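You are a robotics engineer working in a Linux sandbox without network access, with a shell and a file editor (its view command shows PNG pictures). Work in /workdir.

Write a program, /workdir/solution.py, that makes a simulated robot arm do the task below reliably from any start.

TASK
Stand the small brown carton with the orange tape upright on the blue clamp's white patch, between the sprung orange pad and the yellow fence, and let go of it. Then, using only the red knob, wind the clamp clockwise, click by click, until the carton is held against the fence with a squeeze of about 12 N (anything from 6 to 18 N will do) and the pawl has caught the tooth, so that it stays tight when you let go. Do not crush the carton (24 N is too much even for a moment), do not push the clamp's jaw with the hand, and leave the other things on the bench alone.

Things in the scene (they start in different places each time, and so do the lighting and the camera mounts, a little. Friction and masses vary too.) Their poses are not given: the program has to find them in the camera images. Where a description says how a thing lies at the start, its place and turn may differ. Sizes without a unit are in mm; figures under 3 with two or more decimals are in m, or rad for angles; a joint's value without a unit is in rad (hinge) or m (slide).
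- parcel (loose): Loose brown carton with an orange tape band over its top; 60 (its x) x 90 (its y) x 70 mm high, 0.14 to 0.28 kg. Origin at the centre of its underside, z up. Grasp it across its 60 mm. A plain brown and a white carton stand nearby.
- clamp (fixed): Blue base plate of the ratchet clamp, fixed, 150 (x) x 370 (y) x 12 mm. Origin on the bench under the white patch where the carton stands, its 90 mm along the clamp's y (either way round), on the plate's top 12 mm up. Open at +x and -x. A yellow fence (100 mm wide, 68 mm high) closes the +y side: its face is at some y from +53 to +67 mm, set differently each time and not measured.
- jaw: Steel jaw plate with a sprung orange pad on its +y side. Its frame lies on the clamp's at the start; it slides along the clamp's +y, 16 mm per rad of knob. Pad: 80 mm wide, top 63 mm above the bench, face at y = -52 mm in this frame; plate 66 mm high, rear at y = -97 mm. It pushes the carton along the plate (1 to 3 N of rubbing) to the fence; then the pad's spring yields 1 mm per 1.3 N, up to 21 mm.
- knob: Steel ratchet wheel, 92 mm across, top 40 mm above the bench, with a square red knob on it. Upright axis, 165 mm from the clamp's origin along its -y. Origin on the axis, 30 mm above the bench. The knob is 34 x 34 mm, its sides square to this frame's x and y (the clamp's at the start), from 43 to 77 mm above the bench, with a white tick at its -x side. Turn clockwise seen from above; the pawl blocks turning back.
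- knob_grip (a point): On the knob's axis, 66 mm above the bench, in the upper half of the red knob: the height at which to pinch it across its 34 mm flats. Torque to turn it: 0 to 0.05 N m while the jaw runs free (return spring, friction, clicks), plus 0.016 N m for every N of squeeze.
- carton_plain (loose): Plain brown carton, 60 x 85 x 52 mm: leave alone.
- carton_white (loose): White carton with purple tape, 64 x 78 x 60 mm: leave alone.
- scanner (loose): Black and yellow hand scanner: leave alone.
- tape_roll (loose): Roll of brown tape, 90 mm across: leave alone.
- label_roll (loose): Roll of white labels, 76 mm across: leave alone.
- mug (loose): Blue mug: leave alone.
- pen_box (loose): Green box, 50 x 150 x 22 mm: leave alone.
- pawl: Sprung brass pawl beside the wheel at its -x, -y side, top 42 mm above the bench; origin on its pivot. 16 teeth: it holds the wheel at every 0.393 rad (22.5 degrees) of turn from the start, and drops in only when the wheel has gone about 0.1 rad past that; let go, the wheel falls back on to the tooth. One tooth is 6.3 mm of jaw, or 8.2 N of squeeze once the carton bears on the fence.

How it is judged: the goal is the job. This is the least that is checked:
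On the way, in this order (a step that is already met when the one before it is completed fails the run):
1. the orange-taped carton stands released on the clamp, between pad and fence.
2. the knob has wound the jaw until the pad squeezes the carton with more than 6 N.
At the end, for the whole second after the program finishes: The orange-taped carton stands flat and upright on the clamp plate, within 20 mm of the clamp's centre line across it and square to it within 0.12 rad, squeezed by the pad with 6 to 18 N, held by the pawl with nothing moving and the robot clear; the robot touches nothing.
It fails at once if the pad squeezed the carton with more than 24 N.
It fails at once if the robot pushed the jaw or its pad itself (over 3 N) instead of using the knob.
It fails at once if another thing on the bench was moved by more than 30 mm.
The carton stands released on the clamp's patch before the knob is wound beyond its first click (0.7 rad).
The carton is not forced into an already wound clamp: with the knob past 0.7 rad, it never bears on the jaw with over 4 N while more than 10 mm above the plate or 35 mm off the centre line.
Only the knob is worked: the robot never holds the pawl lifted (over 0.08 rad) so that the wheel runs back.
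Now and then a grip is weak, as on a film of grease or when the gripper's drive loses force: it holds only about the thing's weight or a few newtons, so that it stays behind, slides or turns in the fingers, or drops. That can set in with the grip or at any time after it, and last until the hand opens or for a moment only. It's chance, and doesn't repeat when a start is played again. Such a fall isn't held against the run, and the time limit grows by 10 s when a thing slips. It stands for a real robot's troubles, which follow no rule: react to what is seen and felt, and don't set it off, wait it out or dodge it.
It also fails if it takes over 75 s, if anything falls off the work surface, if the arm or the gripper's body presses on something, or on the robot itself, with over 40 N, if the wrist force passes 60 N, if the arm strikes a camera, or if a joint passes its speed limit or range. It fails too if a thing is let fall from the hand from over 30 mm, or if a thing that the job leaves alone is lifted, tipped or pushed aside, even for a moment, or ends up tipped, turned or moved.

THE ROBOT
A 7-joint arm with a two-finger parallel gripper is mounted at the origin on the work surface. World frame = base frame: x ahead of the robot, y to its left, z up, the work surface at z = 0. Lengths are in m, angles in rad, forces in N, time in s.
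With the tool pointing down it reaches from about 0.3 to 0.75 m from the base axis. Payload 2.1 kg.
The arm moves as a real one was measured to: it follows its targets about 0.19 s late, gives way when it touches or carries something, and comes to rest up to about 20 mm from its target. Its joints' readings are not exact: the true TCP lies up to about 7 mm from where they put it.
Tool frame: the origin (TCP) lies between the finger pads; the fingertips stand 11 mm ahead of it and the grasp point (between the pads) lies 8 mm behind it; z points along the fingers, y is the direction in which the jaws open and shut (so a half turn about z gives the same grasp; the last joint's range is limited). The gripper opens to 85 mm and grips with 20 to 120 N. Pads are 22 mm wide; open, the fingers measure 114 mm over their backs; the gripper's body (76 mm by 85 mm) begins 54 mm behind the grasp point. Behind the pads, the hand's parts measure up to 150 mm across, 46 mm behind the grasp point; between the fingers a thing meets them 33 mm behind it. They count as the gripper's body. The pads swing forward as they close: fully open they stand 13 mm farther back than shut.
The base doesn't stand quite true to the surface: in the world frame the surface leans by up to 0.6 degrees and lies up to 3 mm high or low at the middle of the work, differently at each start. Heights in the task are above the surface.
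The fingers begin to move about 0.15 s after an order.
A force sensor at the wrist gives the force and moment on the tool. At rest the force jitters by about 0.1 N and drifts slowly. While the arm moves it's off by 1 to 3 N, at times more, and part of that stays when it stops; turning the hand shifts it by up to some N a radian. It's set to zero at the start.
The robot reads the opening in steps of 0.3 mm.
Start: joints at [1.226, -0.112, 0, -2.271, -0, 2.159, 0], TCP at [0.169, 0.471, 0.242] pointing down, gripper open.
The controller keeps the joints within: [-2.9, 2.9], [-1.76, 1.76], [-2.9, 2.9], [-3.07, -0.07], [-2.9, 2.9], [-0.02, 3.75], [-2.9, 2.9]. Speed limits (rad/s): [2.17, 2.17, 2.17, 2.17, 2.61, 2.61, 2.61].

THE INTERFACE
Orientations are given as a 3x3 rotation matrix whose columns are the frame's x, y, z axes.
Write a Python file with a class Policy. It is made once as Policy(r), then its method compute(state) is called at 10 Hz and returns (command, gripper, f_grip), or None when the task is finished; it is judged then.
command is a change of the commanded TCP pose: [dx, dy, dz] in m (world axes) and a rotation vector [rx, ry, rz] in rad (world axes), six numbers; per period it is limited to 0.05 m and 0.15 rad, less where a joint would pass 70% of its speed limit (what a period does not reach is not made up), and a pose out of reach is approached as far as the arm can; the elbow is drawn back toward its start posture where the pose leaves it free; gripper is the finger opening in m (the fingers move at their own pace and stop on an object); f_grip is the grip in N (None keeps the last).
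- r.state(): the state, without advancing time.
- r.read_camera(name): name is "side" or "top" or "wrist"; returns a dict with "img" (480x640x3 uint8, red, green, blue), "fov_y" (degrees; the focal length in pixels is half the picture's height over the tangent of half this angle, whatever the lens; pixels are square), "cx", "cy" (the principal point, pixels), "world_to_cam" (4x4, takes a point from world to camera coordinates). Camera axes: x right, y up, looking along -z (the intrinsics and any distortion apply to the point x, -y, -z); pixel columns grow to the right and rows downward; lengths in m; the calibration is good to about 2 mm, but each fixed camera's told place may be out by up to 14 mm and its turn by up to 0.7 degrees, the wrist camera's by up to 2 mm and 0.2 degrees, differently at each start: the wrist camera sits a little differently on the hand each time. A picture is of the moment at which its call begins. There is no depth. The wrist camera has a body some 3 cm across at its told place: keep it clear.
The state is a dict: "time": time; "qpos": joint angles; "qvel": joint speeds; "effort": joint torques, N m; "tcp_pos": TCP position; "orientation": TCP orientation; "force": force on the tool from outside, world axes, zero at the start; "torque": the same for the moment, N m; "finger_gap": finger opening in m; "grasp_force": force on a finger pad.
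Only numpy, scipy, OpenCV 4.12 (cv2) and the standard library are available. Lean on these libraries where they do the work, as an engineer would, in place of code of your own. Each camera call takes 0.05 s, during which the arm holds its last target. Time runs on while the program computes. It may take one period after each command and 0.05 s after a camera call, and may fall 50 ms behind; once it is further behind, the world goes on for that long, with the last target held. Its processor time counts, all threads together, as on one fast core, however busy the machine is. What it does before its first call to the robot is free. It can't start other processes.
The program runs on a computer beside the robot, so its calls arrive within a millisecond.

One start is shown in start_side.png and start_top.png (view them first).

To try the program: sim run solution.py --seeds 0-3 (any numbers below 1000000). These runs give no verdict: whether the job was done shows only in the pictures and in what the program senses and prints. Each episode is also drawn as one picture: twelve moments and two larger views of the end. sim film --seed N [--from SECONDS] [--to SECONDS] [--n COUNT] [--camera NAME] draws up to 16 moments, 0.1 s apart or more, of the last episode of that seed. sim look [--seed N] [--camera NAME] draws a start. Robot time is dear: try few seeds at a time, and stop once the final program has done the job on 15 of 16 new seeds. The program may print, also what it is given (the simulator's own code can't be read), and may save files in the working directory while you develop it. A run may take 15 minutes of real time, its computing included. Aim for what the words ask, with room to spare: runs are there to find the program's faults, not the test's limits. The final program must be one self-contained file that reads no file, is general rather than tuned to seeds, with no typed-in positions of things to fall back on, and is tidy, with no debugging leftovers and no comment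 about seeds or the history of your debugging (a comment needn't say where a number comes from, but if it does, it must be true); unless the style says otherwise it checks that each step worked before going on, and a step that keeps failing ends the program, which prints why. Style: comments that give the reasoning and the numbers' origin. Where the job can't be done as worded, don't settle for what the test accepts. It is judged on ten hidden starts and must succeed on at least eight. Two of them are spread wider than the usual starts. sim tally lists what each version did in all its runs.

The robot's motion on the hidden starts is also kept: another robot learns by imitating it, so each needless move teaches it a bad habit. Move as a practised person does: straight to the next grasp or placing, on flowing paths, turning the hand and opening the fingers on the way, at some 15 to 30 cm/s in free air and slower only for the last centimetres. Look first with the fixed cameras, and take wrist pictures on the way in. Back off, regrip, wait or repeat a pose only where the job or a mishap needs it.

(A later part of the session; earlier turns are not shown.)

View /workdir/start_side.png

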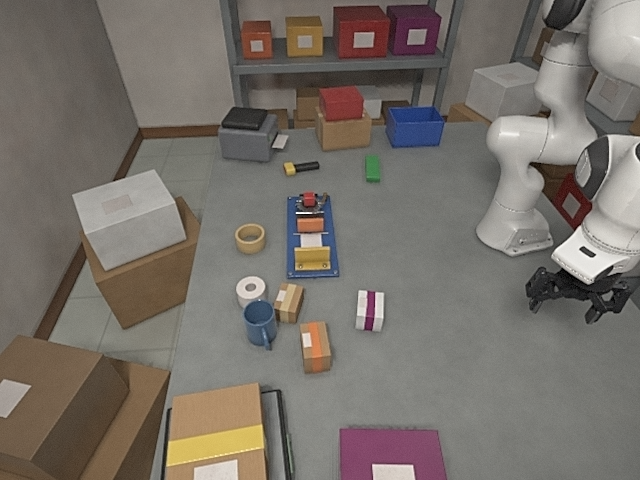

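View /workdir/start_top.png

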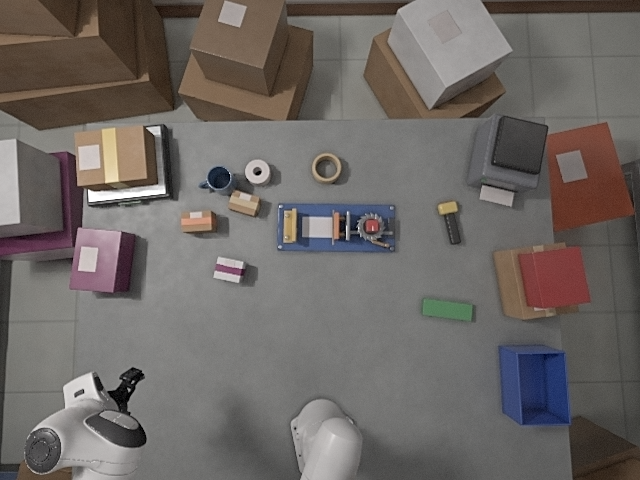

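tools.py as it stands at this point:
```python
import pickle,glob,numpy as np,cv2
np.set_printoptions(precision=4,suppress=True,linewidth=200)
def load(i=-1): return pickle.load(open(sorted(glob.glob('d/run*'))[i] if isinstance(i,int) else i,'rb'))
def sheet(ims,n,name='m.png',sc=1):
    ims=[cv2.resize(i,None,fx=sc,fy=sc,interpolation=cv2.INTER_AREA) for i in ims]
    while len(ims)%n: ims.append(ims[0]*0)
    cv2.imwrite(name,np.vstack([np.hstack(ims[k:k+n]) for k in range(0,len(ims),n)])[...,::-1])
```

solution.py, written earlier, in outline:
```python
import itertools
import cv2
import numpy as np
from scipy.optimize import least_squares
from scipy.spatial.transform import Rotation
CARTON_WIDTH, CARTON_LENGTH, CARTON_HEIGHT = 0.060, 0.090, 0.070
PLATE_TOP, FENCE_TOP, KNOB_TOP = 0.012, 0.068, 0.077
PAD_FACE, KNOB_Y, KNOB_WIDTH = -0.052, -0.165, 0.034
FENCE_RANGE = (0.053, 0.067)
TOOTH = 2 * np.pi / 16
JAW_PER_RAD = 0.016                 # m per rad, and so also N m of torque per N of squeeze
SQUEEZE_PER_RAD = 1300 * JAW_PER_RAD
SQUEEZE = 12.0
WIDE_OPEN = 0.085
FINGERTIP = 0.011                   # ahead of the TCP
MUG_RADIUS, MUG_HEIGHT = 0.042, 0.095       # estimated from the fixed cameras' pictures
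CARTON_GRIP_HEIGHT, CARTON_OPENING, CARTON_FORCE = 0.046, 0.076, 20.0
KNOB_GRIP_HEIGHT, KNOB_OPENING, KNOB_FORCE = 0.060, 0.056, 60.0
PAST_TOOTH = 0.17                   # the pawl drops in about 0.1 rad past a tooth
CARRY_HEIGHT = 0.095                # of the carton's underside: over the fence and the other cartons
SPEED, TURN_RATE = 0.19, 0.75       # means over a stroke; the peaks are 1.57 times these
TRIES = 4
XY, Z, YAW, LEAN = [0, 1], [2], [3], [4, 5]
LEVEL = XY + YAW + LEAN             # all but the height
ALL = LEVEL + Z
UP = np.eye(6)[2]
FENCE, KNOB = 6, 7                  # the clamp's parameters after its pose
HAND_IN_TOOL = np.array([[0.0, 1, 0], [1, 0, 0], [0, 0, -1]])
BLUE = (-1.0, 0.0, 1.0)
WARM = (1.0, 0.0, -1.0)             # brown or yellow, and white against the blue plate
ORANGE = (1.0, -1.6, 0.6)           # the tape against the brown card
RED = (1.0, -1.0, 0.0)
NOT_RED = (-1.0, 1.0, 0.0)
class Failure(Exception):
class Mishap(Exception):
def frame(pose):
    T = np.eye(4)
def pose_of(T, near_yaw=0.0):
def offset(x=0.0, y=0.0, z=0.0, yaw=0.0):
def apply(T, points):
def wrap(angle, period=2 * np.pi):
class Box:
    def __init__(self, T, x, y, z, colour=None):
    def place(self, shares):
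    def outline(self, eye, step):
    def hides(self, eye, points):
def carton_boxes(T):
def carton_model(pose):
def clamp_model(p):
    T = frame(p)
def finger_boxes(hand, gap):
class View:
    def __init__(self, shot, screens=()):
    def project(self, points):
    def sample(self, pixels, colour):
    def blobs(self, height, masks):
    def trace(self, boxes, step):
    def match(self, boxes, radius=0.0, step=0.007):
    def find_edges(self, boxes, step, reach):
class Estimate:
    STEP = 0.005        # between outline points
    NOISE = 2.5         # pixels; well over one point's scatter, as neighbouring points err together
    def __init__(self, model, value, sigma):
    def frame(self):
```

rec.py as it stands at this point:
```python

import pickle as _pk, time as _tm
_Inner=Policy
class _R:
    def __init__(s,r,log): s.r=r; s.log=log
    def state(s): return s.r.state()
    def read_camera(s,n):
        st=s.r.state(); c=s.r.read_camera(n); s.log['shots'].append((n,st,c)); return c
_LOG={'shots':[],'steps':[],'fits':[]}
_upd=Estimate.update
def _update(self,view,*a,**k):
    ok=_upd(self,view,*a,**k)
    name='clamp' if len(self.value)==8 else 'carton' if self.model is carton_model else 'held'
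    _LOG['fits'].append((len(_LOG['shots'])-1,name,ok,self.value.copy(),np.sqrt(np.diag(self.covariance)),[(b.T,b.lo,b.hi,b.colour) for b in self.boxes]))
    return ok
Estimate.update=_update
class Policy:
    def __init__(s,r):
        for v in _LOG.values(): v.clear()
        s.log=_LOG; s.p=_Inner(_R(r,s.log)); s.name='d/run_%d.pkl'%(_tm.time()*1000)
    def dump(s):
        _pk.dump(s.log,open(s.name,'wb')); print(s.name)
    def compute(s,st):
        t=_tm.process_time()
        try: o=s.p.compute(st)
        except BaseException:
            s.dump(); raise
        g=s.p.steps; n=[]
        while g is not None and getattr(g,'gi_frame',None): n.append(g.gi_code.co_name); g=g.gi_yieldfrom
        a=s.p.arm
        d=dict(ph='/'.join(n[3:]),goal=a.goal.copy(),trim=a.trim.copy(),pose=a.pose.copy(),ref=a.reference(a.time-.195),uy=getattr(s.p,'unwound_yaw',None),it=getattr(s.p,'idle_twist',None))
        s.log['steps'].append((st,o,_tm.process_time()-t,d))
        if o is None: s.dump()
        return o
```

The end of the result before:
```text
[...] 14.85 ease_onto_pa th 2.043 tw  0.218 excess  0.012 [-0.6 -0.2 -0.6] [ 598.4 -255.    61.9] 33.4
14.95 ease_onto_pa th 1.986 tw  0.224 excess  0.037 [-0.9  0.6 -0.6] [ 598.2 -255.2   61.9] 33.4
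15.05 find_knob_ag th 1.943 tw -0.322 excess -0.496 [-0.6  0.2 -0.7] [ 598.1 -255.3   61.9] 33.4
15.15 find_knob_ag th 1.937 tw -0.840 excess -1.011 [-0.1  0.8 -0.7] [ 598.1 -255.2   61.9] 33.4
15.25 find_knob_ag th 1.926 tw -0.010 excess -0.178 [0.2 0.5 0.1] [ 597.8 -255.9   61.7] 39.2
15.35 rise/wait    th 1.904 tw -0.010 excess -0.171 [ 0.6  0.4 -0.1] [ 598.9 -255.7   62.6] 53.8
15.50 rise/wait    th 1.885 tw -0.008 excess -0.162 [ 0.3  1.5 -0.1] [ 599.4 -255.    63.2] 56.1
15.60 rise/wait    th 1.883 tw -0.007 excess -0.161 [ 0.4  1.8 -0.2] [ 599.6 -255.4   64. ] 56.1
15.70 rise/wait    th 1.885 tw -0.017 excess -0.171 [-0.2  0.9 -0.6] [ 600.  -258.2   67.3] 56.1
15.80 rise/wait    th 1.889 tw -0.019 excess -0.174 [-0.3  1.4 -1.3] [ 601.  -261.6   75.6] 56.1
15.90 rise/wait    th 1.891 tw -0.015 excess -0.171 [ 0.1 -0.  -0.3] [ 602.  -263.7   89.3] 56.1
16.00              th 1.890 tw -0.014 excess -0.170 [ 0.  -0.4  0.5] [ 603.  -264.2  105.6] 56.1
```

```bash
cd /workdir; sed -i "s|'d/run_%d.pkl'%(_tm.time()\*1000)|'d/run_%d_%s.pkl'%(_tm.time()*1000,__import__('os').urandom(2).hex())|" rec.py
cat > tq2.py <<'E'
from tools import *
from solution import *
ims=[]
for k in (-3,-2,-1):
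  L=load(int(k));print('---',k)
  f=[v for i,n,ok,v,sg,b in L['fits'] if n=='clamp'][-1];touch=(f[6]+.052-.09)/.016
  A=[];s0=None
  for s,o,t,d in L['steps']:
    if d['uy'] is None: continue
    if s0 is None: s0=s
    if not d['ph'].startswith('turn'): continue
    R=s['orientation']@HAND_IN_TOOL;th=d['uy']-pose_of(np.block([[R,np.zeros((3,1))],[np.zeros((1,3)),1]]),d['pose'][3])[3];tw=s['torque']@R[:,2]-d['it']
    F=R.T@(s['force']-s0['force']);M=R.T@(s['torque']-s0['torque'])
    A.append([th,tw,*F,*M[:2]])
  A=np.array(A);print(A[::3].round(2))
  ims.append(L['shots'][-1][2]['img']);ims.append([c['img'] for n,s,c in L['shots'] if s['time']<13][-1])
sheet(ims,2,sc=1.3)
E
python3 tq2.py
```

View /workdir/m.png

View /workdir/pics/film_7_4.png

```text
--- -3
[[ -0.     0.07  -6.64   2.09   5.43   0.29   1.65]
 [  0.     0.09  -6.55   3.11   6.52   0.46   1.7 ]
 [  0.04   0.11  -8.68   3.58   7.39   0.62   2.07]
 [  0.19   0.14  -9.83   1.7    7.86   0.2    2.22]
 [  0.39   0.13 -10.61   0.59   7.13  -0.14   2.05]
 [  0.64   0.15 -11.62  -1.81   6.5   -0.52   1.8 ]
 [  0.91   0.16 -11.61  -5.05   6.84  -0.98   1.44]
 [  1.19   0.14  -9.84  -8.4    6.3   -1.33   1.04]
 [  1.46   0.19  -7.52 -11.12   5.41  -1.52   0.64]
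 [  1.7    0.26  -3.98 -11.57   4.17  -1.51   0.28]
 [  1.9    0.3   -2.84 -12.17   3.57  -1.52   0.11]
 [  2.05   0.34  -1.73 -12.11   3.65  -1.52   0.2 ]
 [  2.12   0.36  -0.16 -11.9    3.29  -1.54   0.04]
 [  2.14   0.38   1.23 -13.06   5.79  -1.74  -0.48]
 [  2.14   0.34   1.49 -13.37   6.33  -1.93  -0.92]
 [  2.1    0.32   1.63 -13.09   5.77  -1.76  -0.68]
 [  1.99   0.29   0.53 -12.36   6.33  -1.83  -0.6 ]
 [  1.96   0.28   0.44 -12.53   5.74  -1.83  -0.54]]
--- -2
[[-0.01  0.04 -6.19  0.74  6.01  0.31  1.36]
 [-0.01  0.09 -5.31  1.49  3.7   0.3   1.12]
 [ 0.06  0.08 -3.53  0.39  1.13  0.04  0.65]
 [ 0.2   0.09 -2.79 -0.45  1.2  -0.01  0.42]
 [ 0.4   0.06 -2.48  0.48 -0.49  0.3   0.42]
 [ 0.64  0.08 -2.82 -0.39  0.51  0.46  0.63]
 [ 0.93  0.1  -1.17 -0.6  -0.24  0.41  0.77]
 [ 1.24  0.07 -0.94 -0.56 -2.51  0.45  0.9 ]
 [ 1.54  0.07 -1.09  0.6  -4.27  0.46  1.09]
 [ 1.83  0.13  0.28  0.91 -3.51  0.24  1.24]
 [ 2.08  0.23 -0.97 -0.46 -2.75 -0.13  1.27]
 [ 2.28  0.27 -0.08 -1.32 -2.73 -0.38  1.17]
 [ 2.43  0.31 -0.62 -1.47 -2.47 -0.58  1.13]]
--- -1
[[-0.01  0.05 -5.07  1.2   4.59  0.23  1.27]
 [-0.01  0.1  -5.08  1.29  3.7   0.18  1.28]
 [ 0.07  0.11 -4.67  0.34  1.92 -0.13  1.03]
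 [ 0.23  0.11 -3.66 -0.54  1.33 -0.11  0.61]
 [ 0.44  0.09 -3.66 -0.21  0.88  0.13  0.63]
 [ 0.71  0.1  -3.2  -0.77  0.25  0.    0.71]
 [ 1.    0.1  -3.98 -2.34  0.67 -0.14  0.82]
 [ 1.3   0.09 -3.11 -1.9   0.71 -0.22  0.89]
 [ 1.58  0.15 -2.8  -3.28  0.17 -0.3   0.95]
 [ 1.81  0.23 -2.24 -2.22 -0.95 -0.4   1.  ]
 [ 1.99  0.27 -2.2  -1.84 -0.78 -0.51  0.97]
 [ 2.1   0.33 -2.66 -1.61 -0.84 -0.58  0.95]]
```

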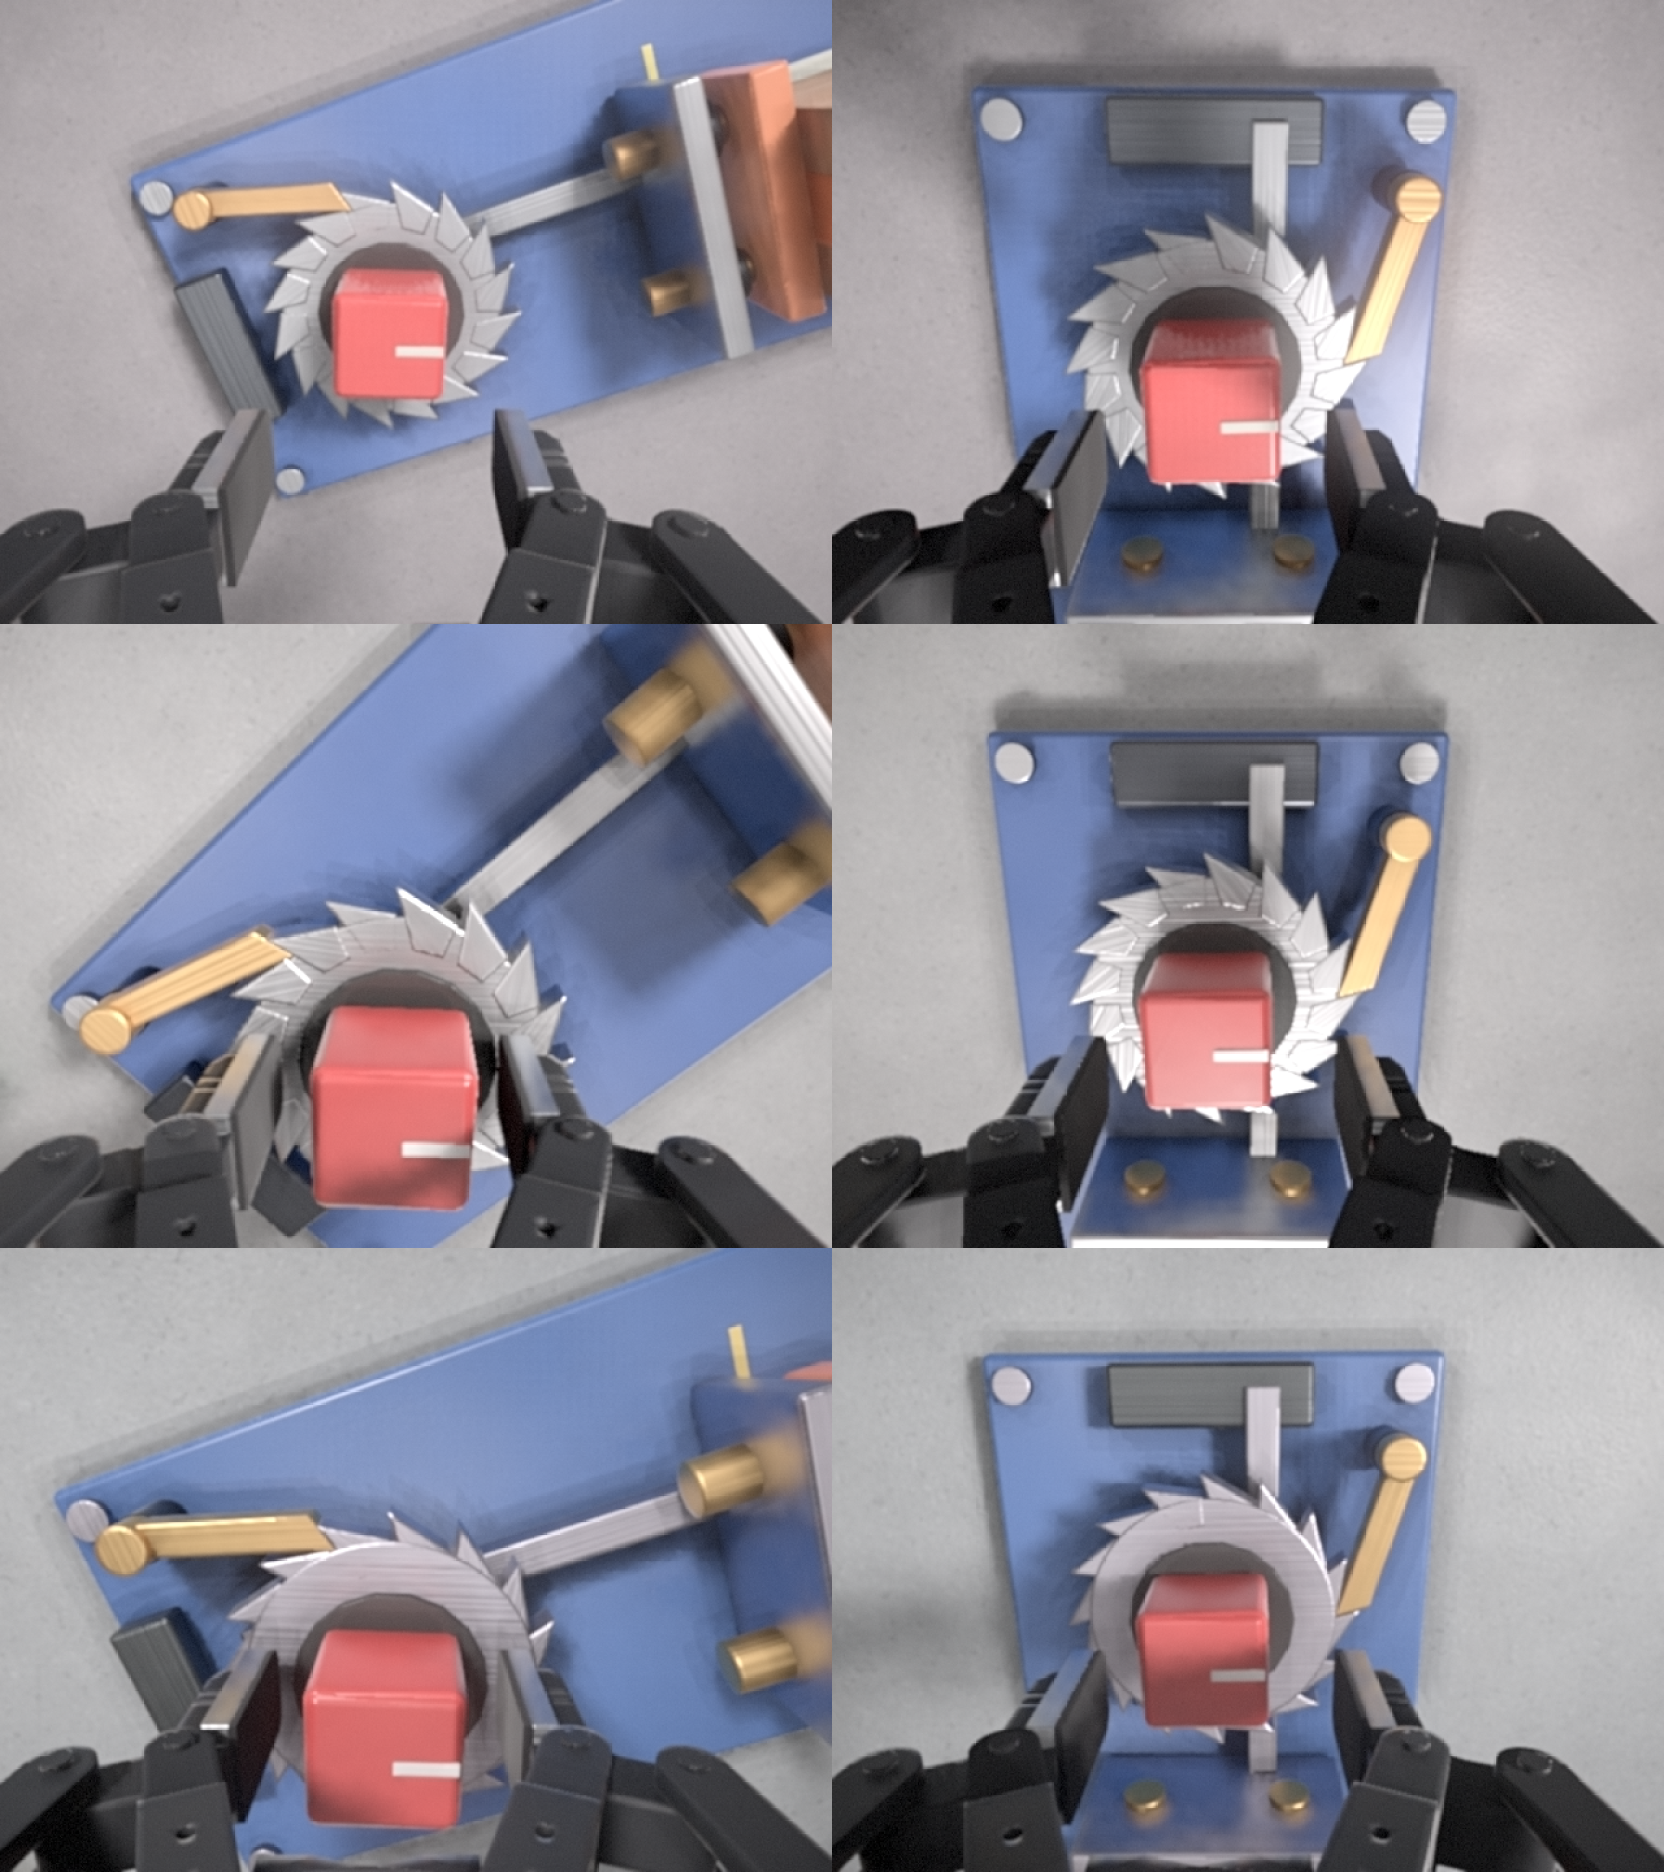

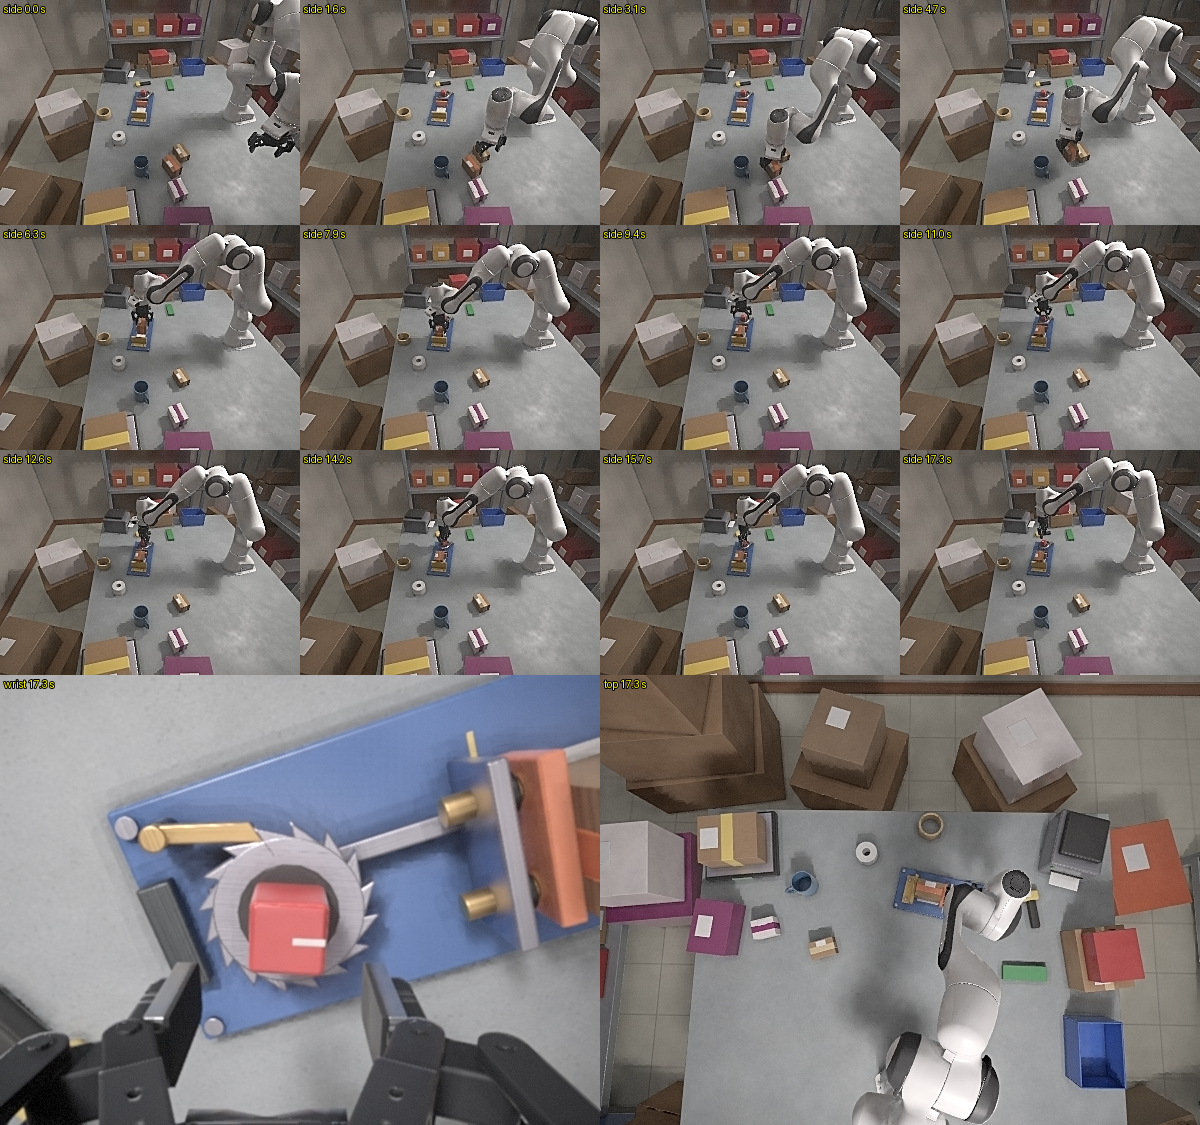

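```bash
cd /workdir; cat > chk.py <<'E'
from tools import *
from solution import *
L=load(-3)
f=[v for i,n,ok,v,sg,b in L['fits'] if n=='clamp'][-1].copy()
n,s,c=L['shots'][-1];a=Arm(s);v=View(c,finger_boxes(a.frame,s['finger_gap']))
f[7]=5*TOOTH
e=Estimate(clamp_model,f,(.004,.004,.003,.02,.01,.01,.004,.03));print(f,e.update(v,.008),e.value,np.sqrt(np.diag(e.covariance)))
A=[];y=[]
for k in (-3,-2,-1):
  L=load(k);f=[v for i,n,ok,v,sg,b in L['fits'] if n=='clamp'][-1];touch=(f[6]+.052-.09)/.016;s0=None;p=0
  for s,o,t,d in L['steps']:
    if d['uy'] is None: continue
    if s0 is None: s0=s
    R=s['orientation']@HAND_IN_TOOL;th=d['uy']-pose_of(np.block([[R,np.zeros((3,1))],[np.zeros((1,3)),1]]),d['pose'][3])[3];tw=s['torque']@R[:,2]-d['it']
    dth=th-p;p=th
    if d['ph'][:4] not in('turn','ease') or abs(dth)<.008: continue
    F=R.T@(s['force']-s0['force']);M=R.T@(s['torque']-s0['torque'])
    A.append([1,np.sign(dth),.65<th<touch,th>=touch,max(0,th-touch),*F,*M[:2]]);y.append(tw)
A=np.array(A,float);y=np.array(y)
for cols in (range(10),range(8),[0,1,2,3,4,8,9]):
  w=np.linalg.lstsq(A[:,cols],y,rcond=None)[0];print(w,np.std(A[:,cols]@w-y))
E
python3 chk.py
```

```text
[ 0.4525  0.0626 -0.0017  0.2453 -0.0028 -0.0106  0.062   1.9635] True [ 0.45    0.0597 -0.0029  0.2437  0.0027 -0.0228  0.0602  1.9532] [0.0004 0.0003 0.0008 0.0022 0.0041 0.0043 0.0006 0.0189]
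[ 0.0544  0.0262 -0.0062  0.0187  0.281  -0.0002 -0.0052  0.0034 -0.008   0.0155] 0.012271114148668048
[ 0.0553  0.0274  0.001   0.0316  0.2875 -0.0024 -0.0043  0.004 ] 0.012663356796274079
[ 0.0708  0.0245 -0.0124  0.0072  0.2521 -0.0564  0.0141] 0.015415260703061135
```

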